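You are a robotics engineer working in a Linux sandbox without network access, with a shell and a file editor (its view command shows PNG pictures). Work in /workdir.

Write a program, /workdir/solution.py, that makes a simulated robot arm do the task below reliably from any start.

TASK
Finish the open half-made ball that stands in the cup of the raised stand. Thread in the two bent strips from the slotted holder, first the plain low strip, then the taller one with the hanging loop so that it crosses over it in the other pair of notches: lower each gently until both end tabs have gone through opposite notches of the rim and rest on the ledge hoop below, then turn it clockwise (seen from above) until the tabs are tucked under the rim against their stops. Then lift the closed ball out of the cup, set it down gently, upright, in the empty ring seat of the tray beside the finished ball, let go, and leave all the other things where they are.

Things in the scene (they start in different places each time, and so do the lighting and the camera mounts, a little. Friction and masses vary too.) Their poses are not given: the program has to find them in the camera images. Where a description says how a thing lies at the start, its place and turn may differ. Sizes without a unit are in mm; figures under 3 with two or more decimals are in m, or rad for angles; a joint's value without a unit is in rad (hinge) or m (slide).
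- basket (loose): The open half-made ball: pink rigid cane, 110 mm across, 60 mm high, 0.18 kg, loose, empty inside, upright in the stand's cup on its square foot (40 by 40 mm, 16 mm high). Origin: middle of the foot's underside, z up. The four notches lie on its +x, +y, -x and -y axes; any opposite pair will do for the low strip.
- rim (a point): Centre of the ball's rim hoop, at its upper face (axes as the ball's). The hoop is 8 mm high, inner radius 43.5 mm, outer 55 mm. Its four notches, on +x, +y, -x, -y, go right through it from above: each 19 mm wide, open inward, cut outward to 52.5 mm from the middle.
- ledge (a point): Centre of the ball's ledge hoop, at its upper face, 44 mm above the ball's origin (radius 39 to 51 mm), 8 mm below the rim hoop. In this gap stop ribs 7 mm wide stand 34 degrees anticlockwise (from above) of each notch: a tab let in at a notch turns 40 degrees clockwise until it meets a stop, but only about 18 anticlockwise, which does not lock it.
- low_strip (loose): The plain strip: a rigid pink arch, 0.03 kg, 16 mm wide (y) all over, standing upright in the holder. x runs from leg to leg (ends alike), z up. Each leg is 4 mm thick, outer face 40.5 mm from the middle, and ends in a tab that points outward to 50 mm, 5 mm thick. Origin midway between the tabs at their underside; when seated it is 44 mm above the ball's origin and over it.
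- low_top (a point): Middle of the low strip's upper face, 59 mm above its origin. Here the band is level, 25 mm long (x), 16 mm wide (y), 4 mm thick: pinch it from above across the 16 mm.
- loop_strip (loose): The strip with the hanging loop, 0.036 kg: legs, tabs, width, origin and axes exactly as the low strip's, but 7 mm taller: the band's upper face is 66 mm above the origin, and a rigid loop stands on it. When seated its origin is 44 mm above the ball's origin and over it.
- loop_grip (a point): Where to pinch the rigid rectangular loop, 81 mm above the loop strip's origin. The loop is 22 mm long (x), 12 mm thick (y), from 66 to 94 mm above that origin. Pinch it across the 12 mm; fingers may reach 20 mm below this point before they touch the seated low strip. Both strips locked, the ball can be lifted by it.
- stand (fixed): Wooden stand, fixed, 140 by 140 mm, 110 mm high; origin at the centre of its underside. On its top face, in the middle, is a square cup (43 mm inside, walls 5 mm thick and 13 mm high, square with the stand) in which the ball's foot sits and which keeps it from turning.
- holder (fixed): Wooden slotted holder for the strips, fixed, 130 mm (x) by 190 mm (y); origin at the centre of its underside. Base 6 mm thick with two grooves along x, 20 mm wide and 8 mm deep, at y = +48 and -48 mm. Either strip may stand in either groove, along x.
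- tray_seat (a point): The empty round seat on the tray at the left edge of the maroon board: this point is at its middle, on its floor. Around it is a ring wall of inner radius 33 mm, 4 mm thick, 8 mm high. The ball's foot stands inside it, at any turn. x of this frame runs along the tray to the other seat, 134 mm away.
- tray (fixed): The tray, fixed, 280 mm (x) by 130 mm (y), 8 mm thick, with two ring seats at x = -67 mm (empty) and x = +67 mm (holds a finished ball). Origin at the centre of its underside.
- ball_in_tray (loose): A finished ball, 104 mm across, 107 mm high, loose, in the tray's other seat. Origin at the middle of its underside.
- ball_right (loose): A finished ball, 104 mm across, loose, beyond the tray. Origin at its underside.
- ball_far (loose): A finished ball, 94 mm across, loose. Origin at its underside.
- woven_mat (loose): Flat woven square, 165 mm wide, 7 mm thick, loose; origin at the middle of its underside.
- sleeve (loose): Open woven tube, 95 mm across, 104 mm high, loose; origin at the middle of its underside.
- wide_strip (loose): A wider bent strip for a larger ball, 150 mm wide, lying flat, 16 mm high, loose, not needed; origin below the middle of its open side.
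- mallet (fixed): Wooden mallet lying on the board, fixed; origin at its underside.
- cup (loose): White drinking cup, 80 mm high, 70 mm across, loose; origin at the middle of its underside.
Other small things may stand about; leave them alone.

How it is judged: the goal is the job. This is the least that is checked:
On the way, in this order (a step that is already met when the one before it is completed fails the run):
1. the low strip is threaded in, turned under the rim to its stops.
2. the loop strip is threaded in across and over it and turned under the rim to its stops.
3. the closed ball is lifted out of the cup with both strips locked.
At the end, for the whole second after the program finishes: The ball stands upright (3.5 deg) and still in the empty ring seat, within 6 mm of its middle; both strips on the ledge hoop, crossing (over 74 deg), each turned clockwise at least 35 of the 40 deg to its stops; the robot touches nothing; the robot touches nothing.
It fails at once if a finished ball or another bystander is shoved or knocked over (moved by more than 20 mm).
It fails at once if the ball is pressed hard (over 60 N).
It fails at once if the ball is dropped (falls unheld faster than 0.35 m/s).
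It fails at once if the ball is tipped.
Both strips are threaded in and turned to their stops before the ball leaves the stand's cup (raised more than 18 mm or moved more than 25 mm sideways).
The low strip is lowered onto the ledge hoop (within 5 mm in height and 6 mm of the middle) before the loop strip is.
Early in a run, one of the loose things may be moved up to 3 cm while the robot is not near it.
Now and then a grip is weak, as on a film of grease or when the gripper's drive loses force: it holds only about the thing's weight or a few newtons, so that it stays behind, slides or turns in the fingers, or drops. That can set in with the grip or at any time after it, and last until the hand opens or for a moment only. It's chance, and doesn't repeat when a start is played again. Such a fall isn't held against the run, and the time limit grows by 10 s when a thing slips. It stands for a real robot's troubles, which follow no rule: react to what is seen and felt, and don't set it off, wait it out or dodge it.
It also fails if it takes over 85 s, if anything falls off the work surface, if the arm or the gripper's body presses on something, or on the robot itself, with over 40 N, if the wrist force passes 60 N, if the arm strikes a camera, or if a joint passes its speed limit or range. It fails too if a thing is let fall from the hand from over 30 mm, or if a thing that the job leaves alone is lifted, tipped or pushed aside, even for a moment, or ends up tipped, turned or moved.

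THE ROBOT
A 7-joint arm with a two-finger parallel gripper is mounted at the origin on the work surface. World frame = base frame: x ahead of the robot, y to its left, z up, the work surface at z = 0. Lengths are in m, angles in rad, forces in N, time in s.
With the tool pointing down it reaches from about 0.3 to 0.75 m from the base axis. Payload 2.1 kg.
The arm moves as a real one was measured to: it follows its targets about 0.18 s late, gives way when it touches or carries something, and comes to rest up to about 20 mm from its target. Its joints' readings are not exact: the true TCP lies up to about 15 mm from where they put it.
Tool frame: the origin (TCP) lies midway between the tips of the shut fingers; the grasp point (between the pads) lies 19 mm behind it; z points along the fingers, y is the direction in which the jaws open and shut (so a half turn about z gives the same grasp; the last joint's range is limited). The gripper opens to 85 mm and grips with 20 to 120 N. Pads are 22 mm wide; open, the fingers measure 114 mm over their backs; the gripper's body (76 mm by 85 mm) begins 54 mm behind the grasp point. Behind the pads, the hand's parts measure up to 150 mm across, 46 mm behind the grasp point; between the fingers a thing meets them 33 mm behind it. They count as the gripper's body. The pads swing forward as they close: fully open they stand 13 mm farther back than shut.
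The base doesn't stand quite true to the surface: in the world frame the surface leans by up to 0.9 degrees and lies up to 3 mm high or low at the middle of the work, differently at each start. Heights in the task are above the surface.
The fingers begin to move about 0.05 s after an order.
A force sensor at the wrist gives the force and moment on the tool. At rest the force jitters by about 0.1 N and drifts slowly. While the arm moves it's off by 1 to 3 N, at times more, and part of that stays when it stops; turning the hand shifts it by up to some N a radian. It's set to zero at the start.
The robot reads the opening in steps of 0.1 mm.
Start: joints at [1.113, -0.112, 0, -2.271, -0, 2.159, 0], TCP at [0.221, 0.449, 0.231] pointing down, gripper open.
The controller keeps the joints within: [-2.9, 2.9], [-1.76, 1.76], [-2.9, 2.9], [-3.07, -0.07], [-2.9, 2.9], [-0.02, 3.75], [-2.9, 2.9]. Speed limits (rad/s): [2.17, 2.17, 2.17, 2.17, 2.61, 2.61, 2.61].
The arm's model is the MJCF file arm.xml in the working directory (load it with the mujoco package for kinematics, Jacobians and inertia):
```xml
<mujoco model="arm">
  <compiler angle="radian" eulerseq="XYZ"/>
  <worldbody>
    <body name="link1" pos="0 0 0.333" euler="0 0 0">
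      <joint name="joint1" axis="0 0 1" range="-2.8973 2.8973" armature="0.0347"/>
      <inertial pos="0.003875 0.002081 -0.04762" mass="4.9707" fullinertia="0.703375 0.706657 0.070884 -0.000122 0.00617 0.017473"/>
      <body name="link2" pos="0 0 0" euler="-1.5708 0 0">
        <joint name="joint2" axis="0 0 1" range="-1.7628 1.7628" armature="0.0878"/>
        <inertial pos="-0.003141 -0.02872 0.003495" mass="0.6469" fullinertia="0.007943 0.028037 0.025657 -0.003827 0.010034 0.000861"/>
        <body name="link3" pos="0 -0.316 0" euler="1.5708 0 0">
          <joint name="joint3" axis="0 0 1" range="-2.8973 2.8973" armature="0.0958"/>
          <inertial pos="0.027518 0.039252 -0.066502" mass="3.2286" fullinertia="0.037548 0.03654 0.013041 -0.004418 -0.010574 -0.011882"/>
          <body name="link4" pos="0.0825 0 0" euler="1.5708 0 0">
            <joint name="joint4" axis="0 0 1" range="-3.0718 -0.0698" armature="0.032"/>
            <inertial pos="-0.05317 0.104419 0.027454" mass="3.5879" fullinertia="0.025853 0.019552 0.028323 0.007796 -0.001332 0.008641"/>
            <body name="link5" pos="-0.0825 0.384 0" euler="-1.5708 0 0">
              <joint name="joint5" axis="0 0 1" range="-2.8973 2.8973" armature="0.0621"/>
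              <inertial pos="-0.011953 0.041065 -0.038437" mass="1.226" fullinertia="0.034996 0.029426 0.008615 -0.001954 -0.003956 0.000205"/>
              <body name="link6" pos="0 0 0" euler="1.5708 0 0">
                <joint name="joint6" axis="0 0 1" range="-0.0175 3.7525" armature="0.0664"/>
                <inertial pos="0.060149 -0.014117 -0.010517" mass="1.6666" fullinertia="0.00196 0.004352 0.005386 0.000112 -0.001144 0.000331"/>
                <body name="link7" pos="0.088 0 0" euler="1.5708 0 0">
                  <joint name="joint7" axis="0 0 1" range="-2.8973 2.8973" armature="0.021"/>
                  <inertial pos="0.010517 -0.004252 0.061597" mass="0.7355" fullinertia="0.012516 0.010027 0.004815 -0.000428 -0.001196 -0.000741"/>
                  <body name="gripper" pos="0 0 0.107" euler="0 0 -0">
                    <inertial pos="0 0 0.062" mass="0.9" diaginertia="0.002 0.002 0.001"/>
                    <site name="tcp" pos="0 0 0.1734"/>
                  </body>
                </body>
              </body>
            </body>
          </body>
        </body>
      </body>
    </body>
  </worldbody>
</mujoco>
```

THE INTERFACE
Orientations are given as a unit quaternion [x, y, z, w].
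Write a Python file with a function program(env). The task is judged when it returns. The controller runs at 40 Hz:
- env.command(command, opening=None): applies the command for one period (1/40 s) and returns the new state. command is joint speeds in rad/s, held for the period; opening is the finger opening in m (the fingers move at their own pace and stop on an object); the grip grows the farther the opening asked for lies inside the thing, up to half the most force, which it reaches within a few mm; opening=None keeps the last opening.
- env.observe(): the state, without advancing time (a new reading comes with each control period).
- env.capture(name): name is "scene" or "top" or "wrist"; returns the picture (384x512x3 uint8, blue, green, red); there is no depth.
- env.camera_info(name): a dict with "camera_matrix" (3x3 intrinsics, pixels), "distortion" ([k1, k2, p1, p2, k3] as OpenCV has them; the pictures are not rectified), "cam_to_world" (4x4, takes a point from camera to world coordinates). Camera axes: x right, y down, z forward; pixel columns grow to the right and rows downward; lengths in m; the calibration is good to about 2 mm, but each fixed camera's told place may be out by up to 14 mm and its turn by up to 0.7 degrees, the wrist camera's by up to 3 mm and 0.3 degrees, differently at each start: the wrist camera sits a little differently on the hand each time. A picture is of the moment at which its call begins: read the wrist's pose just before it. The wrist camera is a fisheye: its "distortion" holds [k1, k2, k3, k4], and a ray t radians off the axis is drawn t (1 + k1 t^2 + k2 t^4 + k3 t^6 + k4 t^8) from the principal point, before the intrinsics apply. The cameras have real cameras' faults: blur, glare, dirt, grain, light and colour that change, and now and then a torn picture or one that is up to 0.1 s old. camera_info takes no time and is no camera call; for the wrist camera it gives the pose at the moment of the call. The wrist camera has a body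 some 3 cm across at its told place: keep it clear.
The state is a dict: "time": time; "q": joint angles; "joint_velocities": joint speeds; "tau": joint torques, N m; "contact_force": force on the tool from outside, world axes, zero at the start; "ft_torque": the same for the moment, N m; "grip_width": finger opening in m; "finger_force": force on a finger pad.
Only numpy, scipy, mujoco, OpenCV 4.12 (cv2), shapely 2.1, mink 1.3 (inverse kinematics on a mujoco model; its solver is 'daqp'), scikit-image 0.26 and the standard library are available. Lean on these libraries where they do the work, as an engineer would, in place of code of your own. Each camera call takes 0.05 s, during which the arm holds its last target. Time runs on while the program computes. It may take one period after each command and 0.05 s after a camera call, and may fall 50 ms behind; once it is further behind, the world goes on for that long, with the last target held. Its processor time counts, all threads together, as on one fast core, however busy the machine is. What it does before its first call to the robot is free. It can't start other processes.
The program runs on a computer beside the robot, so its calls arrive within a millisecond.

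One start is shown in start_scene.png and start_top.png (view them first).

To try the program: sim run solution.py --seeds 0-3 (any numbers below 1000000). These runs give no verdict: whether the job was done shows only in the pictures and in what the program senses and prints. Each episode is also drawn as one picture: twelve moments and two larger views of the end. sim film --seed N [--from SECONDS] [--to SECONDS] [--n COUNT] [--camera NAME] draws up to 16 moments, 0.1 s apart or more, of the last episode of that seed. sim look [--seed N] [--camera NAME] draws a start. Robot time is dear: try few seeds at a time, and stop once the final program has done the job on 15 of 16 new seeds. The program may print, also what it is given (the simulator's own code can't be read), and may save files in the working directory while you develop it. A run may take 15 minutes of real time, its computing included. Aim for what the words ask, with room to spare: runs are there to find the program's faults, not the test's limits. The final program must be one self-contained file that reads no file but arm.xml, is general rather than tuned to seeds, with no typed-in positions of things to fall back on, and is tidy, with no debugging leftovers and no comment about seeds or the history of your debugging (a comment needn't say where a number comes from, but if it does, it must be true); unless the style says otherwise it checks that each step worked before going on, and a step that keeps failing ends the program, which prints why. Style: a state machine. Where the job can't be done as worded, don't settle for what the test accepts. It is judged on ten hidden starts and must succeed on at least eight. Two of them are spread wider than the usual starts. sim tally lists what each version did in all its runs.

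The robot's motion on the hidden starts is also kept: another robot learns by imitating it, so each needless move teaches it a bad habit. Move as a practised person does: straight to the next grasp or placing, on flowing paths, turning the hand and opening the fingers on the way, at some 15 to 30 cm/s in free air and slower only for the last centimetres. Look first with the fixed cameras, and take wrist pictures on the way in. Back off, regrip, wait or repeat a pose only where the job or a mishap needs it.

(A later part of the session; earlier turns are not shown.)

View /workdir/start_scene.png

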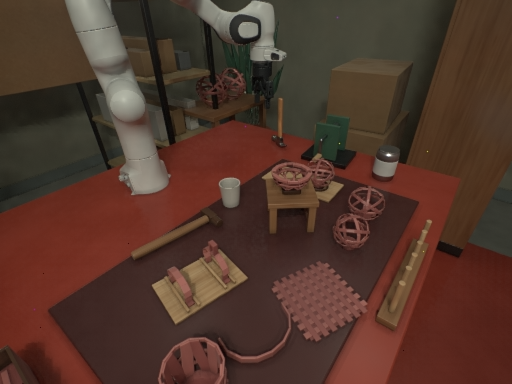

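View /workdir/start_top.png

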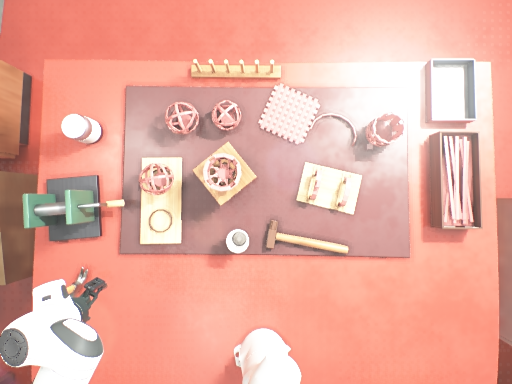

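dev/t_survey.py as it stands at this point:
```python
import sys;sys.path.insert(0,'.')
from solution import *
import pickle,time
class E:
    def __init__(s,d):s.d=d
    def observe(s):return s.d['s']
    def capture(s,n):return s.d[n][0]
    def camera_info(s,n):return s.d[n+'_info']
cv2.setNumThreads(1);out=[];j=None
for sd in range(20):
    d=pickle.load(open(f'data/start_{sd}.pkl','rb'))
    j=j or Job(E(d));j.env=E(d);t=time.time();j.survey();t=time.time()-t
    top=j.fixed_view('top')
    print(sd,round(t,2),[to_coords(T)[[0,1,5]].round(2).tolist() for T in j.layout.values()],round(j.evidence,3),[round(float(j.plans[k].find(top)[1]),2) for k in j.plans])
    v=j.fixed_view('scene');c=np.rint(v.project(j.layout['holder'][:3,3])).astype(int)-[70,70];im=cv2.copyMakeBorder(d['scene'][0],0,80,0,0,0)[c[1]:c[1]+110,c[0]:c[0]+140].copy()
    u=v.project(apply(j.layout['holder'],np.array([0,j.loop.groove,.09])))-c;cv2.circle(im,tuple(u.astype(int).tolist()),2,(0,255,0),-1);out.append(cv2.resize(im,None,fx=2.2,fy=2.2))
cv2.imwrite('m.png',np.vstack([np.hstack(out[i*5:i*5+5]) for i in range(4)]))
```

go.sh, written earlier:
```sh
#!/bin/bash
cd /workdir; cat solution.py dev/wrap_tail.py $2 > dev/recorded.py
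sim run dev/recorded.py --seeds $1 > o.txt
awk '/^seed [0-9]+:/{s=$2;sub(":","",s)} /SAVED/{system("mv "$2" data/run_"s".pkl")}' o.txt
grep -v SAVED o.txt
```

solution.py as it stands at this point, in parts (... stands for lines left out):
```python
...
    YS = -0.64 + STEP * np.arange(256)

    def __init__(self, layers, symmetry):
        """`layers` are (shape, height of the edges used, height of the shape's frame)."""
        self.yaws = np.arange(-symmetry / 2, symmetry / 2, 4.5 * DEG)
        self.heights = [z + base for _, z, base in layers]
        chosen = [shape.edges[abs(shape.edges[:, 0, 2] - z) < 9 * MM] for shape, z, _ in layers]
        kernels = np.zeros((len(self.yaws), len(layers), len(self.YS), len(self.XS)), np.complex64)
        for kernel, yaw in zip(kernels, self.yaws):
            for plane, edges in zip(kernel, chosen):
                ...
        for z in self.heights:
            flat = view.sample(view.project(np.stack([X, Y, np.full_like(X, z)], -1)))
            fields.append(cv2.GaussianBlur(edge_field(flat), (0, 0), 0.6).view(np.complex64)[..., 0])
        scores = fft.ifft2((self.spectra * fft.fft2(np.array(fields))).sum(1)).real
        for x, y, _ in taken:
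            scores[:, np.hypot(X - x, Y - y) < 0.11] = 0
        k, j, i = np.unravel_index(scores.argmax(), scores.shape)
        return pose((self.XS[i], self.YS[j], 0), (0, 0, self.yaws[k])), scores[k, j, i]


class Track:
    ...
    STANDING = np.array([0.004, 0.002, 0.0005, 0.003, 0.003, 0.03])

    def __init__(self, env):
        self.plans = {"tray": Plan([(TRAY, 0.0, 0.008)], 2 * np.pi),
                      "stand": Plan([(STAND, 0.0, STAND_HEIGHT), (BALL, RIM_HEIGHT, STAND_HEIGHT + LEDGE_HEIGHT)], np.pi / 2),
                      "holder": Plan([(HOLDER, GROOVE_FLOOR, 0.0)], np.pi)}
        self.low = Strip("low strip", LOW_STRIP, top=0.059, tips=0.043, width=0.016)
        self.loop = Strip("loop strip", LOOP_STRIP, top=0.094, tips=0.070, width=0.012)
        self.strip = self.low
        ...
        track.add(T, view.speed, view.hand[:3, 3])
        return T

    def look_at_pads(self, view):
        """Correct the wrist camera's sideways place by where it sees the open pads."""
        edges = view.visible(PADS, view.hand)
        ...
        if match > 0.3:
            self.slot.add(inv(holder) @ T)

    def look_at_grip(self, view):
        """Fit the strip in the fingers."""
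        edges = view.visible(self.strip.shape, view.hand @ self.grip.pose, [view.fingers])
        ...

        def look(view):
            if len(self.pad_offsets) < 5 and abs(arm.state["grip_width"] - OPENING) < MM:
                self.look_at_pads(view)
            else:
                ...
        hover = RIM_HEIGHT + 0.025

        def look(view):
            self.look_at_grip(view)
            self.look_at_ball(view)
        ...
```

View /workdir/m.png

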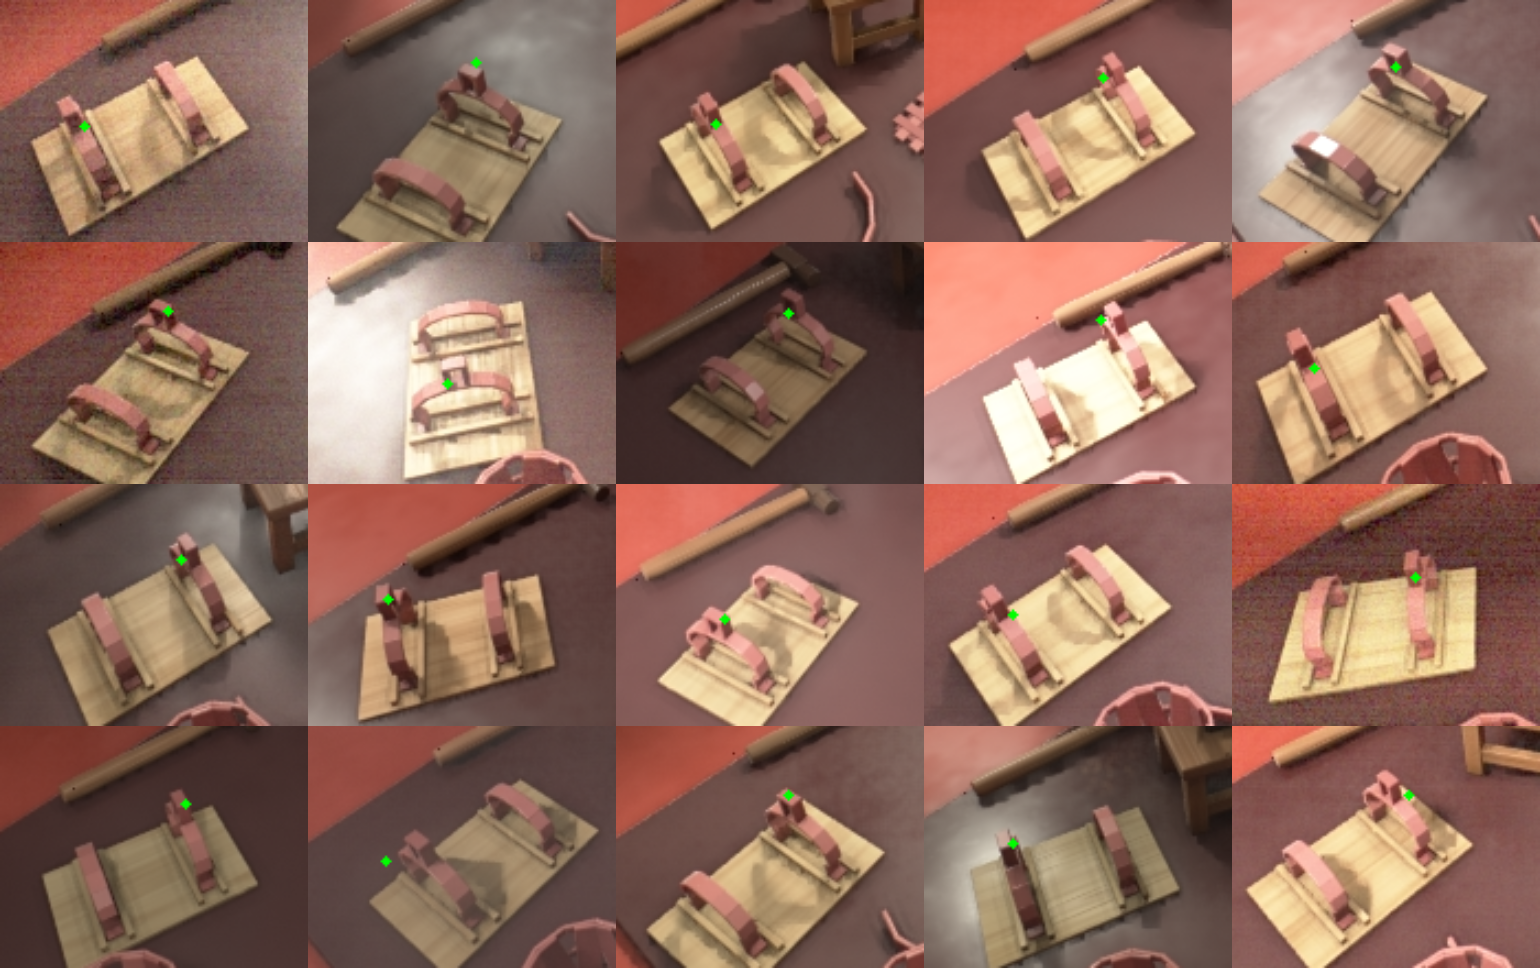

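```bash
cd /workdir; python - <<'E'
s=open('solution.py').read()
s=s.replace('''        """`layers` are (shape, height of the edges used, height of the shape's frame)."""''','''        """`layers` are (outline, height above the table); all count the same."""''')
s=s.replace('''        self.heights = [z + base for _, z, base in layers]
        chosen = [shape.edges[abs(shape.edges[:, 0, 2] - z) < 9 * MM] for shape, z, _ in layers]
''','''        self.heights = [z for _, z in layers]
        chosen = [Prism(outline, 0, 1).edges for outline, _ in layers]
''')
s=s.replace('''        scores = fft.ifft2((self.spectra * fft.fft2(np.array(fields))).sum(1)).real
        for x, y, _ in taken:
            scores[:, np.hypot(X - x, Y - y) < 0.11] = 0
        k, j, i = np.unravel_index(scores.argmax(), scores.shape)
        return pose((self.XS[i], self.YS[j], 0), (0, 0, self.yaws[k])), scores[k, j, i]
''','''        fields = fft.fft2(np.array(fields))
        free = np.all([np.hypot(X - x, Y - y) > 0.11 for x, y, _ in taken], 0)
        matches = []
        for yaw, spectrum in zip(self.yaws, self.spectra):
            scores = fft.ifft2((spectrum * fields).sum(0)).real * free
            k = scores.argmax()
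            matches.append((scores.flat[k], X.flat[k], Y.flat[k], yaw))
        score, x, y, yaw = max(matches)
        return pose((x, y, 0), (0, 0, yaw)), score
''')
a=s.index('        self.plans = {');b=s.index('        self.low = Strip')
s=s[:a]+'''        self.plans = {"tray": Plan([(rect(280, 130, 67), 0.008), (hoop(30, 39), 0.012)], 2 * np.pi),
                      "stand": Plan([(rect(140, 140), STAND_HEIGHT), (hoop(42, 55), 0.170)], np.pi / 2),
                      "holder": Plan([(rect(130, 190), GROOVE_FLOOR)], np.pi)}
'''+s[b:]
open('solution.py','w').write(s)
E
python dev/t_survey.py; dev/go.sh 3
```

```text
0 0.08 [[0.43, 0.3, -0.08], [0.59, 0.03, 0.63], [0.46, -0.32, -0.24]] 0.114 [0.7, 0.63, 0.77]
1 0.08 [[0.42, 0.36, 0.08], [0.53, 0.16, 0.63], [0.54, -0.28, 0.24]] -0.333 [0.75, 0.71, 0.78]
2 0.08 [[0.43, 0.32, -0.47], [0.56, 0.01, -0.55], [0.58, -0.21, -0.24]] 0.183 [0.73, 0.62, 0.8]
3 0.08 [[0.43, 0.3, 0.47], [0.52, 0.06, 0.08], [0.48, -0.31, -0.24]] -0.116 [0.75, 0.64, 0.82]
4 0.08 [[0.4, 0.3, 0.31], [0.63, 0.08, 0.71], [0.46, -0.33, 0.24]] -0.333 [0.77, 0.7, 0.78]
5 0.08 [[0.5, 0.34, -0.16], [0.56, 0.04, -0.55], [0.46, -0.3, 0.24]] -0.19 [0.59, 0.69, 0.83]
6 0.08 [[0.43, 0.35, 0.16], [0.52, -0.01, 0.16], [0.55, -0.26, 0.86]] 0.24 [0.68, 0.58, 0.79]
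7 0.08 [[0.42, 0.31, -0.16], [0.58, 0.07, -0.16], [0.48, -0.19, 0.0]] -0.259 [0.73, 0.67, 0.82]
8 0.08 [[0.46, 0.29, -0.31], [0.5, 0.02, 0.31], [0.44, -0.31, -0.24]] -0.147 [0.81, 0.68, 0.8]
9 0.08 [[0.5, 0.4, 0.0], [0.62, 0.06, 0.55], [0.53, -0.29, -0.24]] 0.167 [0.38, 0.53, 0.61]
10 0.08 [[0.45, 0.29, -0.08], [0.57, -0.06, -0.47], [0.54, -0.28, -0.31]] -0.091 [0.71, 0.7, 0.81]
11 0.08 [[0.54, 0.34, 0.24], [0.52, 0.02, 0.39], [0.44, -0.3, -0.55]] 0.076 [0.69, 0.62, 0.65]
12 0.08 [[0.46, 0.32, 0.0], [0.58, 0.15, 0.08], [0.51, -0.22, 0.16]] 0.341 [0.73, 0.71, 0.79]
13 0.1 [[0.43, 0.32, -0.08], [0.57, 0.11, -0.79], [0.51, -0.3, -0.08]] 0.178 [0.66, 0.59, 0.8]
14 0.1 [[0.4, 0.39, 0.08], [0.52, 0.07, -0.71], [0.48, -0.32, -0.71]] -0.225 [0.74, 0.64, 0.8]
15 0.07 [[0.4, 0.26, 0.24], [0.62, 0.05, 0.31], [0.5, -0.28, -0.39]] -0.099 [0.76, 0.66, 0.72]
16 0.08 [[0.46, 0.29, -0.63], [0.57, 0.01, -0.55], [0.48, -0.34, 0.0]] 0.258 [0.69, 0.65, 0.67]
17 0.08 [[0.47, 0.33, 0.39], [0.49, 0.08, -0.16], [0.48, -0.34, 0.08]] -0.215 [0.73, 0.64, 0.81]
18 0.08 [[0.47, 0.24, -0.08], [0.55, -0.05, -0.47], [0.52, -0.26, -0.39]] 0.078 [0.62, 0.68, 0.73]
19 0.08 [[0.44, 0.3, -0.39], [0.55, -0.03, 0.47], [0.54, -0.28, 0.0]] -0.254 [0.73, 0.71, 0.69]
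seed 3: ran (25.09 s, 0.79 s of it while the program computed)
  peaks (forces smoothed over 0.04 s; joint_speed as a share of its limit): {'wrist_N': 6.6, 'joint_speed': 0.67}
  printed:
      0.0 s  survey (low strip)
      0.2 s  fetch (low strip)
      4.7 s  grasp (low strip)
      5.0 s  carry (low strip)
      7.2 s  thread (low strip)
    touch True 0.0020719760549285857
      8.9 s  lock (low strip)
    turned 49.126158887405644 43.67329159018003 True 0.5567496418952942
     10.7 s  let_go (low strip)
     10.9 s  fetch (loop strip)
     13.4 s  grasp (loop strip)
     13.7 s  carry (loop strip)
     16.0 s  thread (loop strip)
    touch True 0.002325163707896885
     17.7 s  lock (loop strip)
    turned 43.66505793146181 42.015784357621115 True 0.5493480563163757
     19.2 s  move_ball (loop strip)
     21.2 s  set_down (loop strip)
    touch True [ 0.00173961  0.00075609 -0.00216132]
     23.5 s  done
seed 3 drawn, picture: /workdir/pics/film_25_3.png
1 run
```

View /workdir/pics/film_25_3.png

```bash
cd /workdir; cat > dev/show.py <<'E'
import sys;sys.path.insert(0,'.')
from solution import *
import pickle
np.set_printoptions(precision=2,suppress=True,linewidth=220)
sd=sys.argv[1];mode=sys.argv[2];t0=float(sys.argv[3]);t1=float(sys.argv[4]);R=pickle.load(open(f'data/run_{sd}.pkl','rb'))
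class E:
    def observe(s):return R['steps'][0][0]
A=Arm(E(),mujoco.MjModel.from_xml_path('arm.xml'));U=np.array([1e3]*3+[57.3]*3)
if 'f' in mode:
    for k,who,e,s,T,m,cam in R['fits']:
        st=R['pics'][k][1]
        if t0<=st['time']<=t1:
            H=A.forward(st['q']);rel=who in('look_at_grip','look_at_pads','look','look_at_hanging')
            print(f"{st['time']:.2f} {who:14s} n={len(e):3d} m={m:.2f}",to_coords(inv(H)@T if rel else T)*U,'hand',(H[:3,3]*1e3).round())
if 's' in mode:
    n=int(sys.argv[5]) if len(sys.argv)>5 else 2
    for st,c,o,ref in R['steps'][::n]:
        if t0<=st['time']<=t1:
            x=to_coords(A.forward(st['q']),ref[5]);print(f"{st['time']:.2f}",(x*U)[[0,1,2,5]].round(1),((x-ref)*U).round(1),st['contact_force'].round(1),st['ft_torque'],round(st['grip_width']*1e3,1),round(st['finger_force'],1))
if 'p' in mode:
    ks=[k for k,p in enumerate(R['pics']) if t0<=p[1]['time']<=t1];ks=[ks[int(i)] for i in np.unique(np.linspace(0,len(ks)-1,9).round())];out=[]
    for k in ks:
        n,st,info,im=R['pics'][k];v=View(im,info,n=='wrist');im=cv2.convertScaleAbs(im,alpha=1.35 if n=='wrist' else 1)
        for kk,who,e,s,T,m,cam in R['fits']:
            if kk==k:
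                v.camera=cam
                for u in np.rint(v.project(apply(T,e))).astype(int):
                    if 0<=u[0]<512 and 0<=u[1]<384: im[u[1],u[0]]=(0,255,0) if m>.45 else (255,255,0)
        cv2.putText(im,f"{st['time']:.2f}",(5,20),0,.6,(255,255,255),2);out.append(im)
    out+=[out[0]*0]*(-len(out)%3);cv2.imwrite('m.png',np.vstack([np.hstack(out[i:i+3]) for i in range(0,len(out),3)]))
E
python dev/show.py 3 f 0 30; python dev/show.py 3 s 7.2 11 2;python dev/show.py 3 p 5.5 10.8
```

View /workdir/m.png

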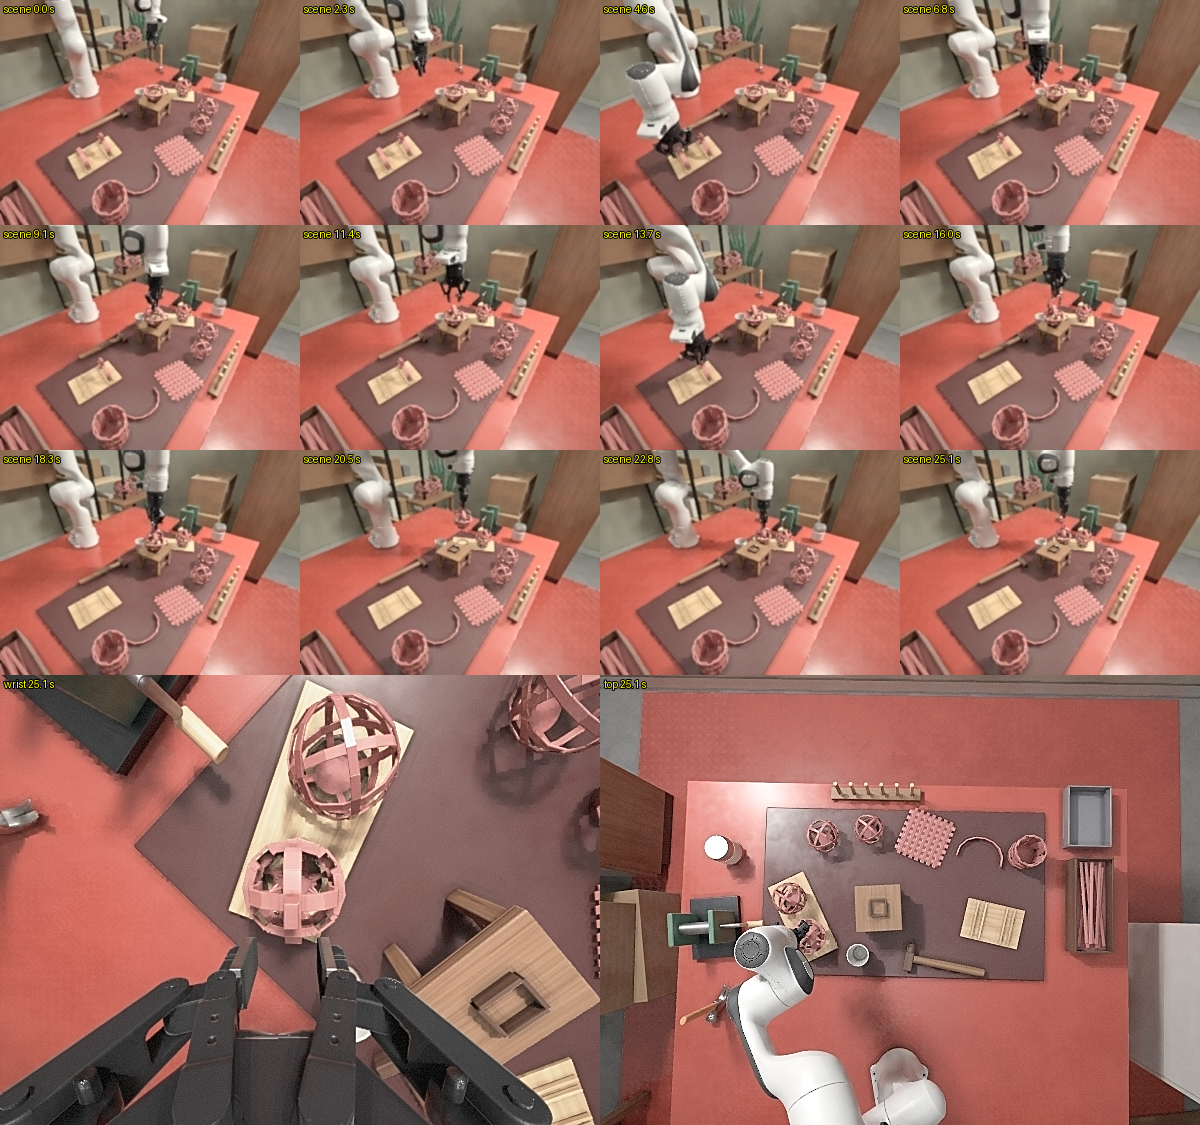

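```text
0.13 survey         n=105 m=0.95 [ 485.37 -294.2     1.34   -0.07   -0.14  -11.65] hand [221. 448. 229.]
0.72 look_at_pads   n= 68 m=0.86 [ 2.73  0.3  -1.54  0.    0.   -0.  ] hand [225. 437. 226.]
0.99 look_at_pads   n= 68 m=0.86 [ 2.27  0.32 -0.97 -0.    0.    0.  ] hand [235. 403. 229.]
1.27 look_at_pads   n= 68 m=0.77 [ 2.63  0.05 -1.57  0.    0.   -0.  ] hand [254. 343. 228.]
1.54 look_at_pads   n= 68 m=0.94 [ 3.65  0.04 -1.49 -0.    0.   -0.  ] hand [278. 264. 228.]
1.82 look_at_pads   n= 68 m=0.96 [ 2.29  0.15 -1.29 -0.    0.   -0.  ] hand [304. 180. 229.]
2.64 follow         n= 61 m=0.93 [ 493.68 -296.58   24.55    0.44   -0.91  -11.59] hand [384. -70. 228.]
2.64 look_at_holder n=106 m=0.47 [ 483.06 -343.94   29.96    0.45   -0.93  -11.31] hand [384. -70. 228.]
2.92 follow         n= 65 m=0.96 [ 495.36 -301.88   19.32   -0.21   -1.95  -11.79] hand [ 405. -137.  225.]
2.92 look_at_holder n=171 m=0.56 [ 485.38 -349.02   25.04   -0.17   -1.95  -11.57] hand [ 405. -137.  225.]
3.20 follow         n= 79 m=0.99 [ 493.55 -303.13   20.51   -0.1    -0.45  -11.59] hand [ 421. -210.  225.]
3.20 look_at_holder n= 92 m=0.51 [ 482.38 -348.15   26.44   -0.12   -0.42  -11.3 ] hand [ 421. -210.  225.]
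3.48 follow         n= 95 m=1.00 [ 493.44 -306.01   14.92   -0.48   -1.39  -11.81] hand [ 466. -301.  236.]
3.48 look_at_holder n=115 m=0.68 [ 482.93 -352.19   21.13   -0.45   -1.37  -11.98] hand [ 466. -301.  236.]
3.75 follow         n= 94 m=1.00 [ 493.11 -305.88   13.86   -0.46   -1.87  -11.77] hand [ 479. -333.  194.]
3.75 look_at_holder n=113 m=0.70 [ 482.91 -352.03   19.99   -0.47   -1.84  -11.65] hand [ 479. -333.  194.]
3.92 follow         n= 94 m=0.89 [ 492.95 -305.04   13.44   -1.02   -2.22  -11.81] hand [ 479. -351.  155.]
3.92 look_at_holder n= 97 m=0.47 [ 483.01 -351.95   20.23   -0.99   -2.21  -12.56] hand [ 479. -351.  155.]
4.12 follow         n= 76 m=0.89 [ 492.85 -304.49   13.38   -1.03   -2.28  -11.82] hand [ 481. -353.  113.]
4.12 look_at_holder n= 96 m=0.53 [ 482.95 -351.05   20.27   -1.03   -2.29  -12.16] hand [ 481. -353.  113.]
4.33 follow         n= 73 m=0.85 [ 492.69 -304.     13.32   -0.85   -2.35  -11.82] hand [ 481. -352.   92.]
4.33 look_at_holder n= 96 m=0.67 [ 482.99 -350.53   19.89   -0.81   -2.35  -11.78] hand [ 481. -352.   92.]
5.30 look_at_grip   n= 60 m=0.71 [  0.01   0.32 -43.16   0.13   0.02  -0.02] hand [ 484. -351.   78.]
5.50 look_at_grip   n= 60 m=0.71 [  0.11   0.05 -43.01   0.01  -0.05  -0.02] hand [ 486. -350.  125.]
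5.70 look_at_grip   n= 60 m=0.69 [  0.03   0.08 -42.89   0.02  -0.04  -0.01] hand [ 487. -333.  178.]
5.90 look_at_grip   n= 60 m=0.55 [ -0.33   0.17 -42.79   0.11   0.12  -0.04] hand [ 490. -293.  228.]
6.10 look_at_grip   n= 60 m=0.56 [ -0.07   0.26 -42.85   0.11  -0.04  -0.07] hand [ 495. -235.  260.]
6.30 look_at_grip   n= 60 m=0.55 [ -0.28   0.39 -42.72   0.01   0.08  -0.03] hand [ 501. -176.  263.]
6.50 look_at_grip   n= 60 m=0.41 [ -0.21   0.61 -42.89   0.1    0.04  -0.1 ] hand [ 508. -118.  262.]
6.50 follow         n=221 m=0.88 [531.28  69.9  167.35  -0.56  -1.85   3.83] hand [ 508. -118.  262.]
6.70 look_at_grip   n= 60 m=0.37 [ -0.25   0.66 -42.92   0.12   0.07  -0.07] hand [515. -59. 262.]
6.70 follow         n=215 m=0.88 [531.46  70.62 168.67  -0.43  -1.63   4.13] hand [515. -59. 262.]
6.90 look_at_grip   n= 61 m=0.49 [ -0.22  -0.01 -42.91   0.     0.06   0.  ] hand [520.  -1. 262.]
6.90 follow         n=212 m=0.81 [531.7   71.71 168.4   -0.62  -0.84   4.1 ] hand [520.  -1. 262.]
7.10 look_at_grip   n= 60 m=0.42 [ -0.3    0.2  -43.07   0.11   0.04  -0.11] hand [525.  45. 261.]
7.10 follow         n=170 m=0.79 [531.99  72.07 169.    -0.8   -1.49   3.97] hand [525.  45. 261.]
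7.28 follow         n=199 m=0.85 [532.22  72.26 169.26  -1.1   -2.23   3.76] hand [528.  67. 256.]
7.42 follow         n=205 m=0.83 [532.22  72.54 169.35  -0.58  -2.69   3.97] hand [529.  72. 253.]
7.58 follow         n=204 m=0.81 [532.14  72.66 169.4   -0.67  -2.71   3.98] hand [530.  73. 249.]
7.72 follow         n=201 m=0.77 [531.91  72.76 169.8   -0.32  -2.71   4.06] hand [531.  73. 244.]
7.88 follow         n=199 m=0.76 [531.9   72.81 169.8   -0.25  -2.88   4.05] hand [530.  73. 238.]
10.65 follow         n=175 m=0.73 [531.3   71.69 169.75  -1.1   -2.78  -0.75] hand [529.  72. 215.]
10.65 look_at_grip   n= 60 m=0.56 [ -0.19  -0.41 -43.07  -0.09   0.07   0.14] hand [529.  72. 215.]
11.70 follow         n= 52 m=1.00 [ 496.93 -299.56   16.27   -0.99   -1.63  -12.22] hand [524.  16. 259.]
11.70 look_at_holder n= 69 m=0.65 [ 504.58 -253.77   21.73   -1.     -1.63  -11.62] hand [524.  16. 259.]
11.97 follow         n= 67 m=1.00 [ 496.7  -300.87   17.37   -0.89   -1.19  -12.12] hand [518. -62. 258.]
11.97 look_at_holder n=194 m=0.55 [ 503.74 -255.38   22.82   -0.85   -1.29  -12.92] hand [518. -62. 258.]
12.25 follow         n=102 m=1.00 [ 495.81 -303.07   17.15   -0.76   -1.05  -11.96] hand [ 510. -138.  258.]
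12.25 look_at_holder n=207 m=0.60 [ 502.54 -256.2    22.45   -0.66   -1.09  -11.7 ] hand [ 510. -138.  258.]
12.53 follow         n= 99 m=1.00 [ 495.07 -303.91   16.3    -0.56   -1.04  -11.8 ] hand [ 504. -215.  208.]
12.53 look_at_holder n=131 m=0.43 [ 501.49 -256.35   22.08   -0.51   -1.02  -10.96] hand [ 504. -215.  208.]
12.62 follow         n= 97 m=0.98 [ 494.78 -303.93   15.91   -0.31   -1.41  -11.78] hand [ 502. -236.  186.]
12.62 look_at_holder n=123 m=0.54 [ 502.   -255.44   22.14   -0.27   -1.4   -11.58] hand [ 502. -236.  186.]
12.82 follow         n= 81 m=0.95 [ 494.54 -303.77   14.73   -0.64   -2.06  -11.82] hand [ 500. -256.  147.]
12.82 look_at_holder n=129 m=0.72 [ 502.86 -256.52   20.52   -0.69   -2.05  -11.82] hand [ 500. -256.  147.]
13.03 follow         n= 76 m=0.96 [ 494.17 -303.47   14.6    -0.57   -2.25  -11.8 ] hand [ 500. -256.  124.]
13.03 look_at_holder n=132 m=0.77 [ 502.29 -255.92   20.68   -0.68   -2.27  -11.61] hand [ 500. -256.  124.]
14.05 look_at_grip   n= 98 m=0.59 [ -0.41   0.24 -70.05   0.02   0.    -0.09] hand [ 502. -256.  103.]
14.25 look_at_grip   n= 88 m=0.61 [ -0.22   0.69 -69.93   0.1   -0.14  -0.08] hand [ 504. -256.  149.]
14.45 look_at_grip   n= 88 m=0.66 [ -0.51   0.02 -69.7   -0.12   0.09   0.02] hand [ 504. -237.  203.]
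14.65 look_at_grip   n= 88 m=0.47 [ -0.23   0.68 -70.01   0.09  -0.14  -0.04] hand [ 506. -192.  255.]
14.85 look_at_grip   n= 88 m=0.58 [ -0.25   0.58 -69.65   0.04  -0.04  -0.03] hand [ 508. -139.  299.]
14.85 follow         n=189 m=0.62 [532.74  71.63 164.44   1.1   -1.86  -1.11] hand [ 508. -139.  299.]
15.05 look_at_grip   n= 88 m=0.44 [ -0.44   0.53 -70.34   0.1   -0.09  -0.08] hand [512. -85. 314.]
15.05 follow         n=222 m=0.76 [532.04  70.06 166.44   0.17  -0.52  -0.66] hand [512. -85. 314.]
15.25 look_at_grip   n= 88 m=0.47 [ -1.02   0.51 -70.12   0.02  -0.02  -0.04] hand [519. -32. 312.]
15.25 follow         n=260 m=0.76 [531.48  69.87 168.     0.55  -0.5   -0.67] hand [519. -32. 312.]
15.45 look_at_grip   n= 88 m=0.50 [ -0.95   0.52 -70.09   0.    -0.03  -0.  ] hand [523.  19. 310.]
15.45 follow         n=237 m=0.71 [531.    70.08 168.98  -0.78  -0.94  -0.61] hand [523.  19. 310.]
15.65 look_at_grip   n= 88 m=0.49 [ -0.55   0.31 -70.38  -0.03  -0.09   0.06] hand [527.  59. 311.]
15.65 follow         n=228 m=0.87 [530.25  69.61 169.56  -0.81  -1.35  -0.67] hand [527.  59. 311.]
15.85 look_at_grip   n= 88 m=0.49 [ -0.58   0.31 -70.33  -0.01  -0.05   0.03] hand [527.  72. 306.]
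15.85 follow         n=200 m=0.92 [529.9   69.51 168.78  -1.05  -1.16  -0.5 ] hand [527.  72. 306.]
16.00 follow         n=194 m=0.86 [529.85  69.84 168.93  -0.96  -1.22  -0.53] hand [529.  72. 293.]
16.15 follow         n=194 m=0.90 [529.65  69.55 167.2   -1.52  -1.11  -0.52] hand [529.  70. 281.]
16.31 follow         n=191 m=0.92 [529.77  69.89 169.04  -1.71  -1.1   -0.51] hand [528.  70. 276.]
16.46 follow         n=189 m=0.91 [529.9   70.1  167.56  -1.39  -1.16  -0.55] hand [528.  71. 271.]
16.61 follow         n=185 m=0.89 [529.71  70.25 169.27  -1.35  -1.25  -0.54] hand [528.  71. 265.]
19.11 follow         n=155 m=0.77 [529.08  71.46 169.67  -0.66  -1.37  -1.71] hand [528.  72. 242.]
19.11 look_at_grip   n= 88 m=0.55 [  0.45  -0.08 -70.11  -0.1    0.09   0.05] hand [528.  72. 242.]
19.68 look           n=153 m=0.81 [ -0.84   0.01 -74.49   0.15  -0.34 131.95] hand [523.  75. 271.]
19.68 follow         n=165 m=0.81 [439.25 297.02  21.74   0.76  -2.28  26.59] hand [523.  75. 271.]
19.88 look           n=153 m=0.75 [ -0.92  -0.08 -74.78   0.41  -0.33 131.95] hand [512. 103. 281.]
19.88 follow         n=179 m=0.75 [439.29 298.07  22.24   0.83  -2.53  26.74] hand [512. 103. 281.]
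20.08 look           n=153 m=0.76 [ -0.96  -0.03 -74.49   0.62  -0.3  131.92] hand [495. 149. 276.]
20.08 follow         n=186 m=0.73 [439.45 299.22  23.28   1.01  -2.57  27.  ] hand [495. 149. 276.]
20.28 look           n=153 m=0.80 [ -0.96  -0.06 -74.62   0.49  -0.38 131.82] hand [475. 196. 275.]
20.28 follow         n=157 m=0.78 [439.62 300.53  22.82   1.54  -1.66  27.16] hand [475. 196. 275.]
20.48 look           n=153 m=0.78 [ -0.89   0.08 -74.51   0.54  -0.25 131.95] hand [454. 245. 278.]
20.48 follow         n=107 m=0.82 [439.14 301.65  23.01   2.21  -2.37  27.07] hand [454. 245. 278.]
20.68 look           n=153 m=0.85 [ -1.14   0.15 -74.29   0.88  -0.23 131.95] hand [436. 284. 277.]
20.88 look           n=154 m=0.81 [ -0.99   0.17 -74.47   0.75  -0.18 131.96] hand [433. 295. 248.]
21.08 look           n=154 m=0.80 [ -0.92   0.09 -74.41   0.7   -0.3  131.89] hand [434. 296. 203.]
7.20 [527.   59.7 258.6   3.6] [-1.   0.  -0.1 -0.  -0.  -0. ] [ 0.2  0.6 -0.7] [0.14 0.09 0.01] 13.9 58.5
7.25 [527.5  64.8 257.1   3.8] [-1.2  0.2 -0.1 -0.   0.   0. ] [ 0.2  0.7 -0.6] [0.14 0.12 0.01] 13.9 58.5
7.35 [528.6  70.5 254.4   4. ] [-0.9  0.3  0.1 -0.   0.1  0. ] [-0.6  0.3 -0.9] [0.06 0.17 0.01] 13.9 58.5
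7.40 [529.   71.8 253.1   4.1] [-0.7  0.3  0.1 -0.   0.   0. ] [-0.1  0.3 -1.1] [0.1  0.09 0.01] 13.9 58.5
7.50 [529.8  72.5 251.3   4.1] [-0.1  0.2  0.1 -0.   0.   0. ] [ 0.5 -0.3 -0.2] [0.05 0.09 0.  ] 13.9 58.5
7.55 [530.2  72.6 249.9   4.1] [ 0.2  0.   0.2 -0.   0.   0. ] [ 0.3 -0.4 -0.8] [0.04 0.1  0.01] 13.9 58.5
7.65 [530.6  72.8 246.5   4. ] [ 0.6 -0.1  0.3 -0.   0.   0. ] [-0.1 -0.4 -0.3] [ 0.04  0.11 -0.  ] 13.9 58.5
7.70 [530.8  73.  244.7   4. ] [ 0.7 -0.   0.2 -0.   0.   0. ] [-0.1 -0.5 -0.6] [0.03 0.12 0.  ] 13.9 58.5
7.80 [530.7  73.4 241.    4. ] [ 0.7  0.2  0.2 -0.   0.   0. ] [-0.3 -1.  -0.3] [0.04 0.13 0.01] 13.9 58.5
7.85 [530.5  73.4 239.1   4. ] [ 0.6  0.2  0.1 -0.   0.   0. ] [-0.2 -0.9 -0.4] [ 0.03  0.14 -0.  ] 13.9 58.5
7.95 [530.2  73.4 235.6   4. ] [ 0.4  0.2  0.2 -0.   0.   0. ] [-0.3 -0.  -0.4] [ 0.03  0.15 -0.02] 13.9 58.5
8.00 [530.1  73.4 234.4   4. ] [ 0.4  0.2  0.2 -0.  -0.   0. ] [-0.4 -0.2 -0.8] [ 0.01  0.14 -0.  ] 13.9 58.5
8.05 [530.   73.4 233.6   4. ] [ 0.4  0.2  0.2 -0.  -0.   0. ] [ 0.2 -0.4 -0.6] [0.03 0.12 0.01] 13.9 58.5
8.10 [529.9  73.4 233.2   4. ] [ 0.4  0.2  0.  -0.  -0.   0. ] [-0.  -0.3 -0.6] [ 0.03  0.15 -0.  ] 13.9 58.5
8.15 [529.8  73.4 232.9   4. ] [ 0.3  0.2 -0.2 -0.  -0.  -0. ] [-0.1 -0.4 -0.5] [ 0.02  0.15 -0.01] 13.9 58.5
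8.20 [529.7  73.3 232.5   4. ] [ 0.2  0.2 -0.3 -0.1  0.  -0. ] [-0.2 -0.5 -0.6] [ 0.04  0.14 -0.  ] 13.9 58.5
8.25 [529.6  73.3 232.1   4. ] [ 0.2  0.2 -0.3 -0.1  0.  -0. ] [-0.2 -0.1 -0.7] [0.02 0.15 0.01] 13.9 58.5
8.30 [529.5  73.3 231.5   4. ] [ 0.1  0.2 -0.3 -0.1  0.  -0. ] [-0.2 -0.2 -0.1] [ 0.02  0.12 -0.  ] 13.9 58.5
8.35 [529.4  73.3 230.7   4. ] [-0.1  0.2 -0.1 -0.1 -0.  -0. ] [ 0.2 -0.4 -0.4] [0.02 0.14 0.01] 13.9 58.5
8.40 [529.4  73.3 229.9   4. ] [-0.2  0.2  0.1 -0.1 -0.   0. ] [-0.1 -0.8 -0.2] [ 0.02  0.14 -0.02] 13.9 58.5
8.45 [529.4  73.4 228.8   4. ] [-0.2  0.2  0.4 -0.1 -0.   0. ] [-0.1 -0.3 -0.4] [ 0.03  0.16 -0.  ] 13.9 58.5
8.50 [529.4  73.4 227.6   4. ] [-0.3  0.2  0.5 -0.  -0.   0. ] [-0.1 -0.3 -0.4] [0.02 0.15 0.  ] 13.9 58.5
8.55 [529.5  73.3 226.3   4. ] [-0.3  0.2  0.6 -0.  -0.   0. ] [ 0.1 -0.3 -0.7] [ 0.03  0.14 -0.01] 13.9 58.5
8.60 [529.6  73.3 224.9   4. ] [-0.2  0.2  0.6 -0.  -0.  -0. ] [ 0.1 -0.  -0.4] [ 0.03  0.15 -0.01] 13.9 58.5
8.65 [529.7  73.2 223.4   4. ] [-0.1  0.2  0.5 -0.  -0.  -0. ] [ 0.2  0.1 -0.3] [ 0.02  0.15 -0.  ] 13.9 58.5
8.70 [529.9  73.2 221.8   4. ] [-0.   0.1  0.3 -0.  -0.  -0. ] [-0.1 -0.1 -0.5] [ 0.03  0.13 -0.01] 13.9 58.5
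8.75 [530.   73.2 220.2   4. ] [ 0.1  0.1  0.1 -0.  -0.  -0. ] [-0.2  0.  -0.7] [ 0.03  0.14 -0.01] 13.9 58.5
8.80 [530.1  73.2 218.6   4. ] [ 0.1  0.1 -0.1 -0.  -0.  -0. ] [-0.2 -0.1 -0.6] [ 0.03  0.13 -0.01] 13.9 58.5
8.85 [530.2  73.2 217.1   4. ] [ 0.1  0.2 -0.3 -0.   0.  -0. ] [-0.1 -0.2 -0.7] [0.04 0.15 0.01] 13.9 58.5
8.90 [530.3  73.2 215.6   4. ] [ 0.1  0.2 -0.3 -0.   0.  -0. ] [ 0.1 -0.4 -0.8] [ 0.03  0.14 -0.01] 13.9 58.5
8.95 [530.4  73.2 214.3   4. ] [ 0.2  0.2 -0.2 -0.  -0.  -0. ] [-2.2 -0.5  9.3] [-0.08  0.71  0.  ] 13.9 59.8
9.00 [530.9  73.2 214.5   4. ] [ 0.4  0.   0.1  0.  -0.1 -0. ] [-1.  -0.4  4.2] [-0.02  0.55  0.02] 13.9 58.9
9.05 [530.9  73.2 214.6   4. ] [ 0.4  0.   0.2  0.  -0.1 -0. ] [-0.9  0.1  1.2] [0.01 0.44 0.  ] 13.9 58.6
9.10 [530.6  73.2 214.8   4. ] [ 0.1 -0.   0.3  0.  -0.1 -0. ] [ 0.2 -0.1 -0.6] [0.01 0.13 0.  ] 13.9 58.5
9.15 [530.5  73.2 215.    4. ] [ 0.1 -0.   0.2  0.  -0.1  0.1] [ 0.  -0.3 -0.5] [0.03 0.16 0.01] 13.9 58.5
9.20 [530.5  73.2 215.1   3.6] [ 0.1 -0.   0.   0.  -0.1  0.2] [-0.1 -0.2 -0.5] [0.03 0.14 0.03] 13.9 58.5
9.25 [530.5  73.2 215.1   2.6] [ 0.1 -0.  -0.2  0.  -0.1  0.3] [-0.3 -0.2 -0.3] [0.03 0.14 0.02] 13.9 58.5
9.30 [530.4  73.2 215.1   0.8] [ 0.1 -0.  -0.3  0.  -0.1  0.3] [-0.3 -0.5 -0. ] [0.05 0.14 0.03] 13.9 58.5
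9.35 [530.4  73.2 215.   -1.5] [ 0.  -0.1 -0.3  0.  -0.   0.3] [-0.4 -0.3 -0.5] [ 0.02  0.16 -0.  ] 13.9 58.5
9.40 [530.4  73.2 215.   -4.2] [ 0.  -0.1 -0.3  0.  -0.   0.3] [-0.3 -0.4 -0.3] [ 0.02  0.15 -0.  ] 13.9 58.5
9.45 [530.4  73.2 215.   -6.9] [ 0.  -0.  -0.3  0.  -0.1  0.2] [-0.6 -0.7 -0.1] [ 0.04  0.17 -0.  ] 13.9 58.5
9.50 [530.4  73.2 215.   -9.6] [ 0.  -0.  -0.3  0.  -0.1  0.2] [ 0.5 -1.1  0.3] [ 0.03  0.14 -0.01] 13.9 58.5
9.55 [530.4  73.2 215.  -12.3] [ 0.  -0.  -0.3  0.  -0.1  0.2] [-0.  -0.7 -0.1] [0.05 0.15 0.  ] 13.9 58.5
9.60 [530.3  73.1 215.  -15. ] [ 0.  -0.  -0.3  0.  -0.1  0.2] [-0.1 -0.5 -0.1] [ 0.04  0.15 -0.  ] 13.9 58.5
9.65 [530.3  73.1 215.  -17.8] [ 0.  -0.  -0.3  0.  -0.1  0.2] [-0.4 -0.5 -0.5] [0.05 0.16 0.01] 13.9 58.5
9.70 [530.3  73.1 215.  -20.7] [-0.  -0.  -0.3  0.  -0.1  0.2] [-0.2 -0.7 -0.4] [ 0.05  0.14 -0.01] 13.9 58.5
9.75 [530.3  73.1 215.  -23.6] [-0.  -0.  -0.3  0.  -0.1  0.2] [ 0.5 -0.2 -0.2] [0.06 0.15 0.01] 13.9 58.5
9.80 [530.2  73.1 215.  -26.3] [-0.  -0.  -0.3  0.  -0.   0.2] [-0.3 -0.1 -0.2] [ 0.06  0.15 -0.03] 13.9 58.5
9.85 [530.2  73.1 215.  -28.5] [-0.1 -0.  -0.3  0.  -0.   0.2] [ 0.1 -0.8 -0.3] [ 0.05  0.15 -0.01] 13.9 58.5
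9.90 [530.2  73.1 215.  -30.2] [-0.1 -0.  -0.3  0.  -0.   0.1] [-0.  -0.7 -0.1] [ 0.06  0.17 -0.02] 13.9 58.5
9.95 [530.2  73.1 215.  -31.3] [-0.1 -0.  -0.3  0.  -0.   0.1] [ 0.  -0.4 -0.1] [ 0.07  0.17 -0.01] 13.9 58.5
10.00 [530.2  73.1 215.  -32.3] [-0.1 -0.  -0.3  0.  -0.   0.1] [-0.1 -0.4 -0.8] [0.07 0.14 0.01] 13.9 58.5
10.05 [530.2  73.1 215.  -33.2] [-0.1 -0.  -0.3  0.  -0.   0.2] [ 0.   0.1 -0.9] [0.09 0.17 0.01] 13.9 58.5
10.10 [530.2  73.1 215.  -34.1] [-0.1 -0.  -0.4  0.  -0.   0.2] [ 0.2 -0.  -0.7] [0.1  0.16 0.  ] 13.9 58.5
10.15 [530.2  73.1 215.  -35.1] [-0.1 -0.  -0.4  0.  -0.   0.2] [-0.2 -0.5 -0.5] [0.04 0.17 0.01] 13.9 58.5
10.20 [530.   73.1 214.9 -36. ] [-0.2 -0.1 -0.4 -0.  -0.   0.2] [-0.5 -0.9 -0.2] [-0.07  0.24  0.02] 13.9 58.6
10.25 [529.9  73.1 214.9 -37. ] [-0.3 -0.1 -0.5 -0.   0.   0.2] [-0.2 -1.2 -0.4] [-0.05  0.21  0.02] 13.9 58.6
10.30 [529.9  73.1 214.9 -38. ] [-0.3 -0.1 -0.5 -0.   0.   0.2] [-0.6 -1.1 -0. ] [-0.01  0.25  0.01] 13.9 58.6
10.35 [529.9  73.1 214.9 -38.9] [-0.3 -0.1 -0.5 -0.   0.   0.2] [-0.7 -0.7 -0.5] [-0.01  0.25  0.02] 13.9 58.6
10.40 [529.8  73.1 214.8 -39.9] [-0.4 -0.1 -0.5 -0.   0.   0.2] [-0.9 -0.7 -0.6] [-0.15  0.38  0.05] 13.9 58.6
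10.45 [529.5  72.9 214.7 -40.8] [-0.7 -0.2 -0.6 -0.   0.1  0.3] [-1.6 -1.4 -0.2] [-0.24  0.45  0.06] 13.9 58.6
10.50 [529.3  72.8 214.6 -41.8] [-1.  -0.4 -0.7 -0.   0.1  0.3] [-2.1 -1.8  1.3] [-0.38  0.62  0.09] 13.9 58.7
10.55 [529.3  72.6 214.6 -42.7] [-0.9 -0.6 -0.7 -0.   0.1  0.4] [-1.5 -1.6  0.7] [-0.38  0.58  0.16] 13.9 58.7
10.60 [529.3  72.5 214.7 -43.6] [-0.9 -0.7 -0.7 -0.   0.1  0.4] [-1.4 -2.2  0.3] [-0.42  0.57  0.27] 13.9 58.9
10.65 [529.3  72.5 214.6 -44.4] [-0.  -0.  -0.  -0.   0.  -0.4] [-1.8 -2.1 -0.1] [-0.45  0.57  0.44] 13.9 59.2
10.75 [529.3  72.4 214.7 -45.2] [ 0.  -0.1 -0.  -0.   0.  -1.2] [-1.2 -2.   0.3] [-0.39  0.59  0.56] 13.9 59.2
10.80 [529.3  72.4 214.6 -45.2] [-0.  -0.1 -0.  -0.   0.  -1.2] [-0.8 -0.6 -0. ] [ 0.04  0.28 -0.04] 19.9 0.0
10.85 [529.3  72.4 214.6 -44.6] [-0.  -0.1 -0.  -0.   0.  -0.7] [ 0.5  0.  -0.6] [0.11 0.11 0.  ] 27.2 0.0
10.90 [529.3  72.4 214.6 -44. ] [-0.  -0.1 -0.  -0.   0.  -0. ] [-0.4 -0.3 -0.3] [0.11 0.18 0.  ] 34.6 0.0
10.95 [529.3  72.4 214.6 -43.8] [-0.  -0.1 -0.  -0.   0.   0.2] [-0.2 -0.2 -0. ] [ 0.09  0.15 -0.  ] 36.0 0.0
11.00 [529.3  72.4 214.6 -43.8] [-0.  -0.1 -0.  -0.   0.   0.2] [ 0.1 -0.2 -0.6] [0.09 0.14 0.01] 36.0 0.0
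```

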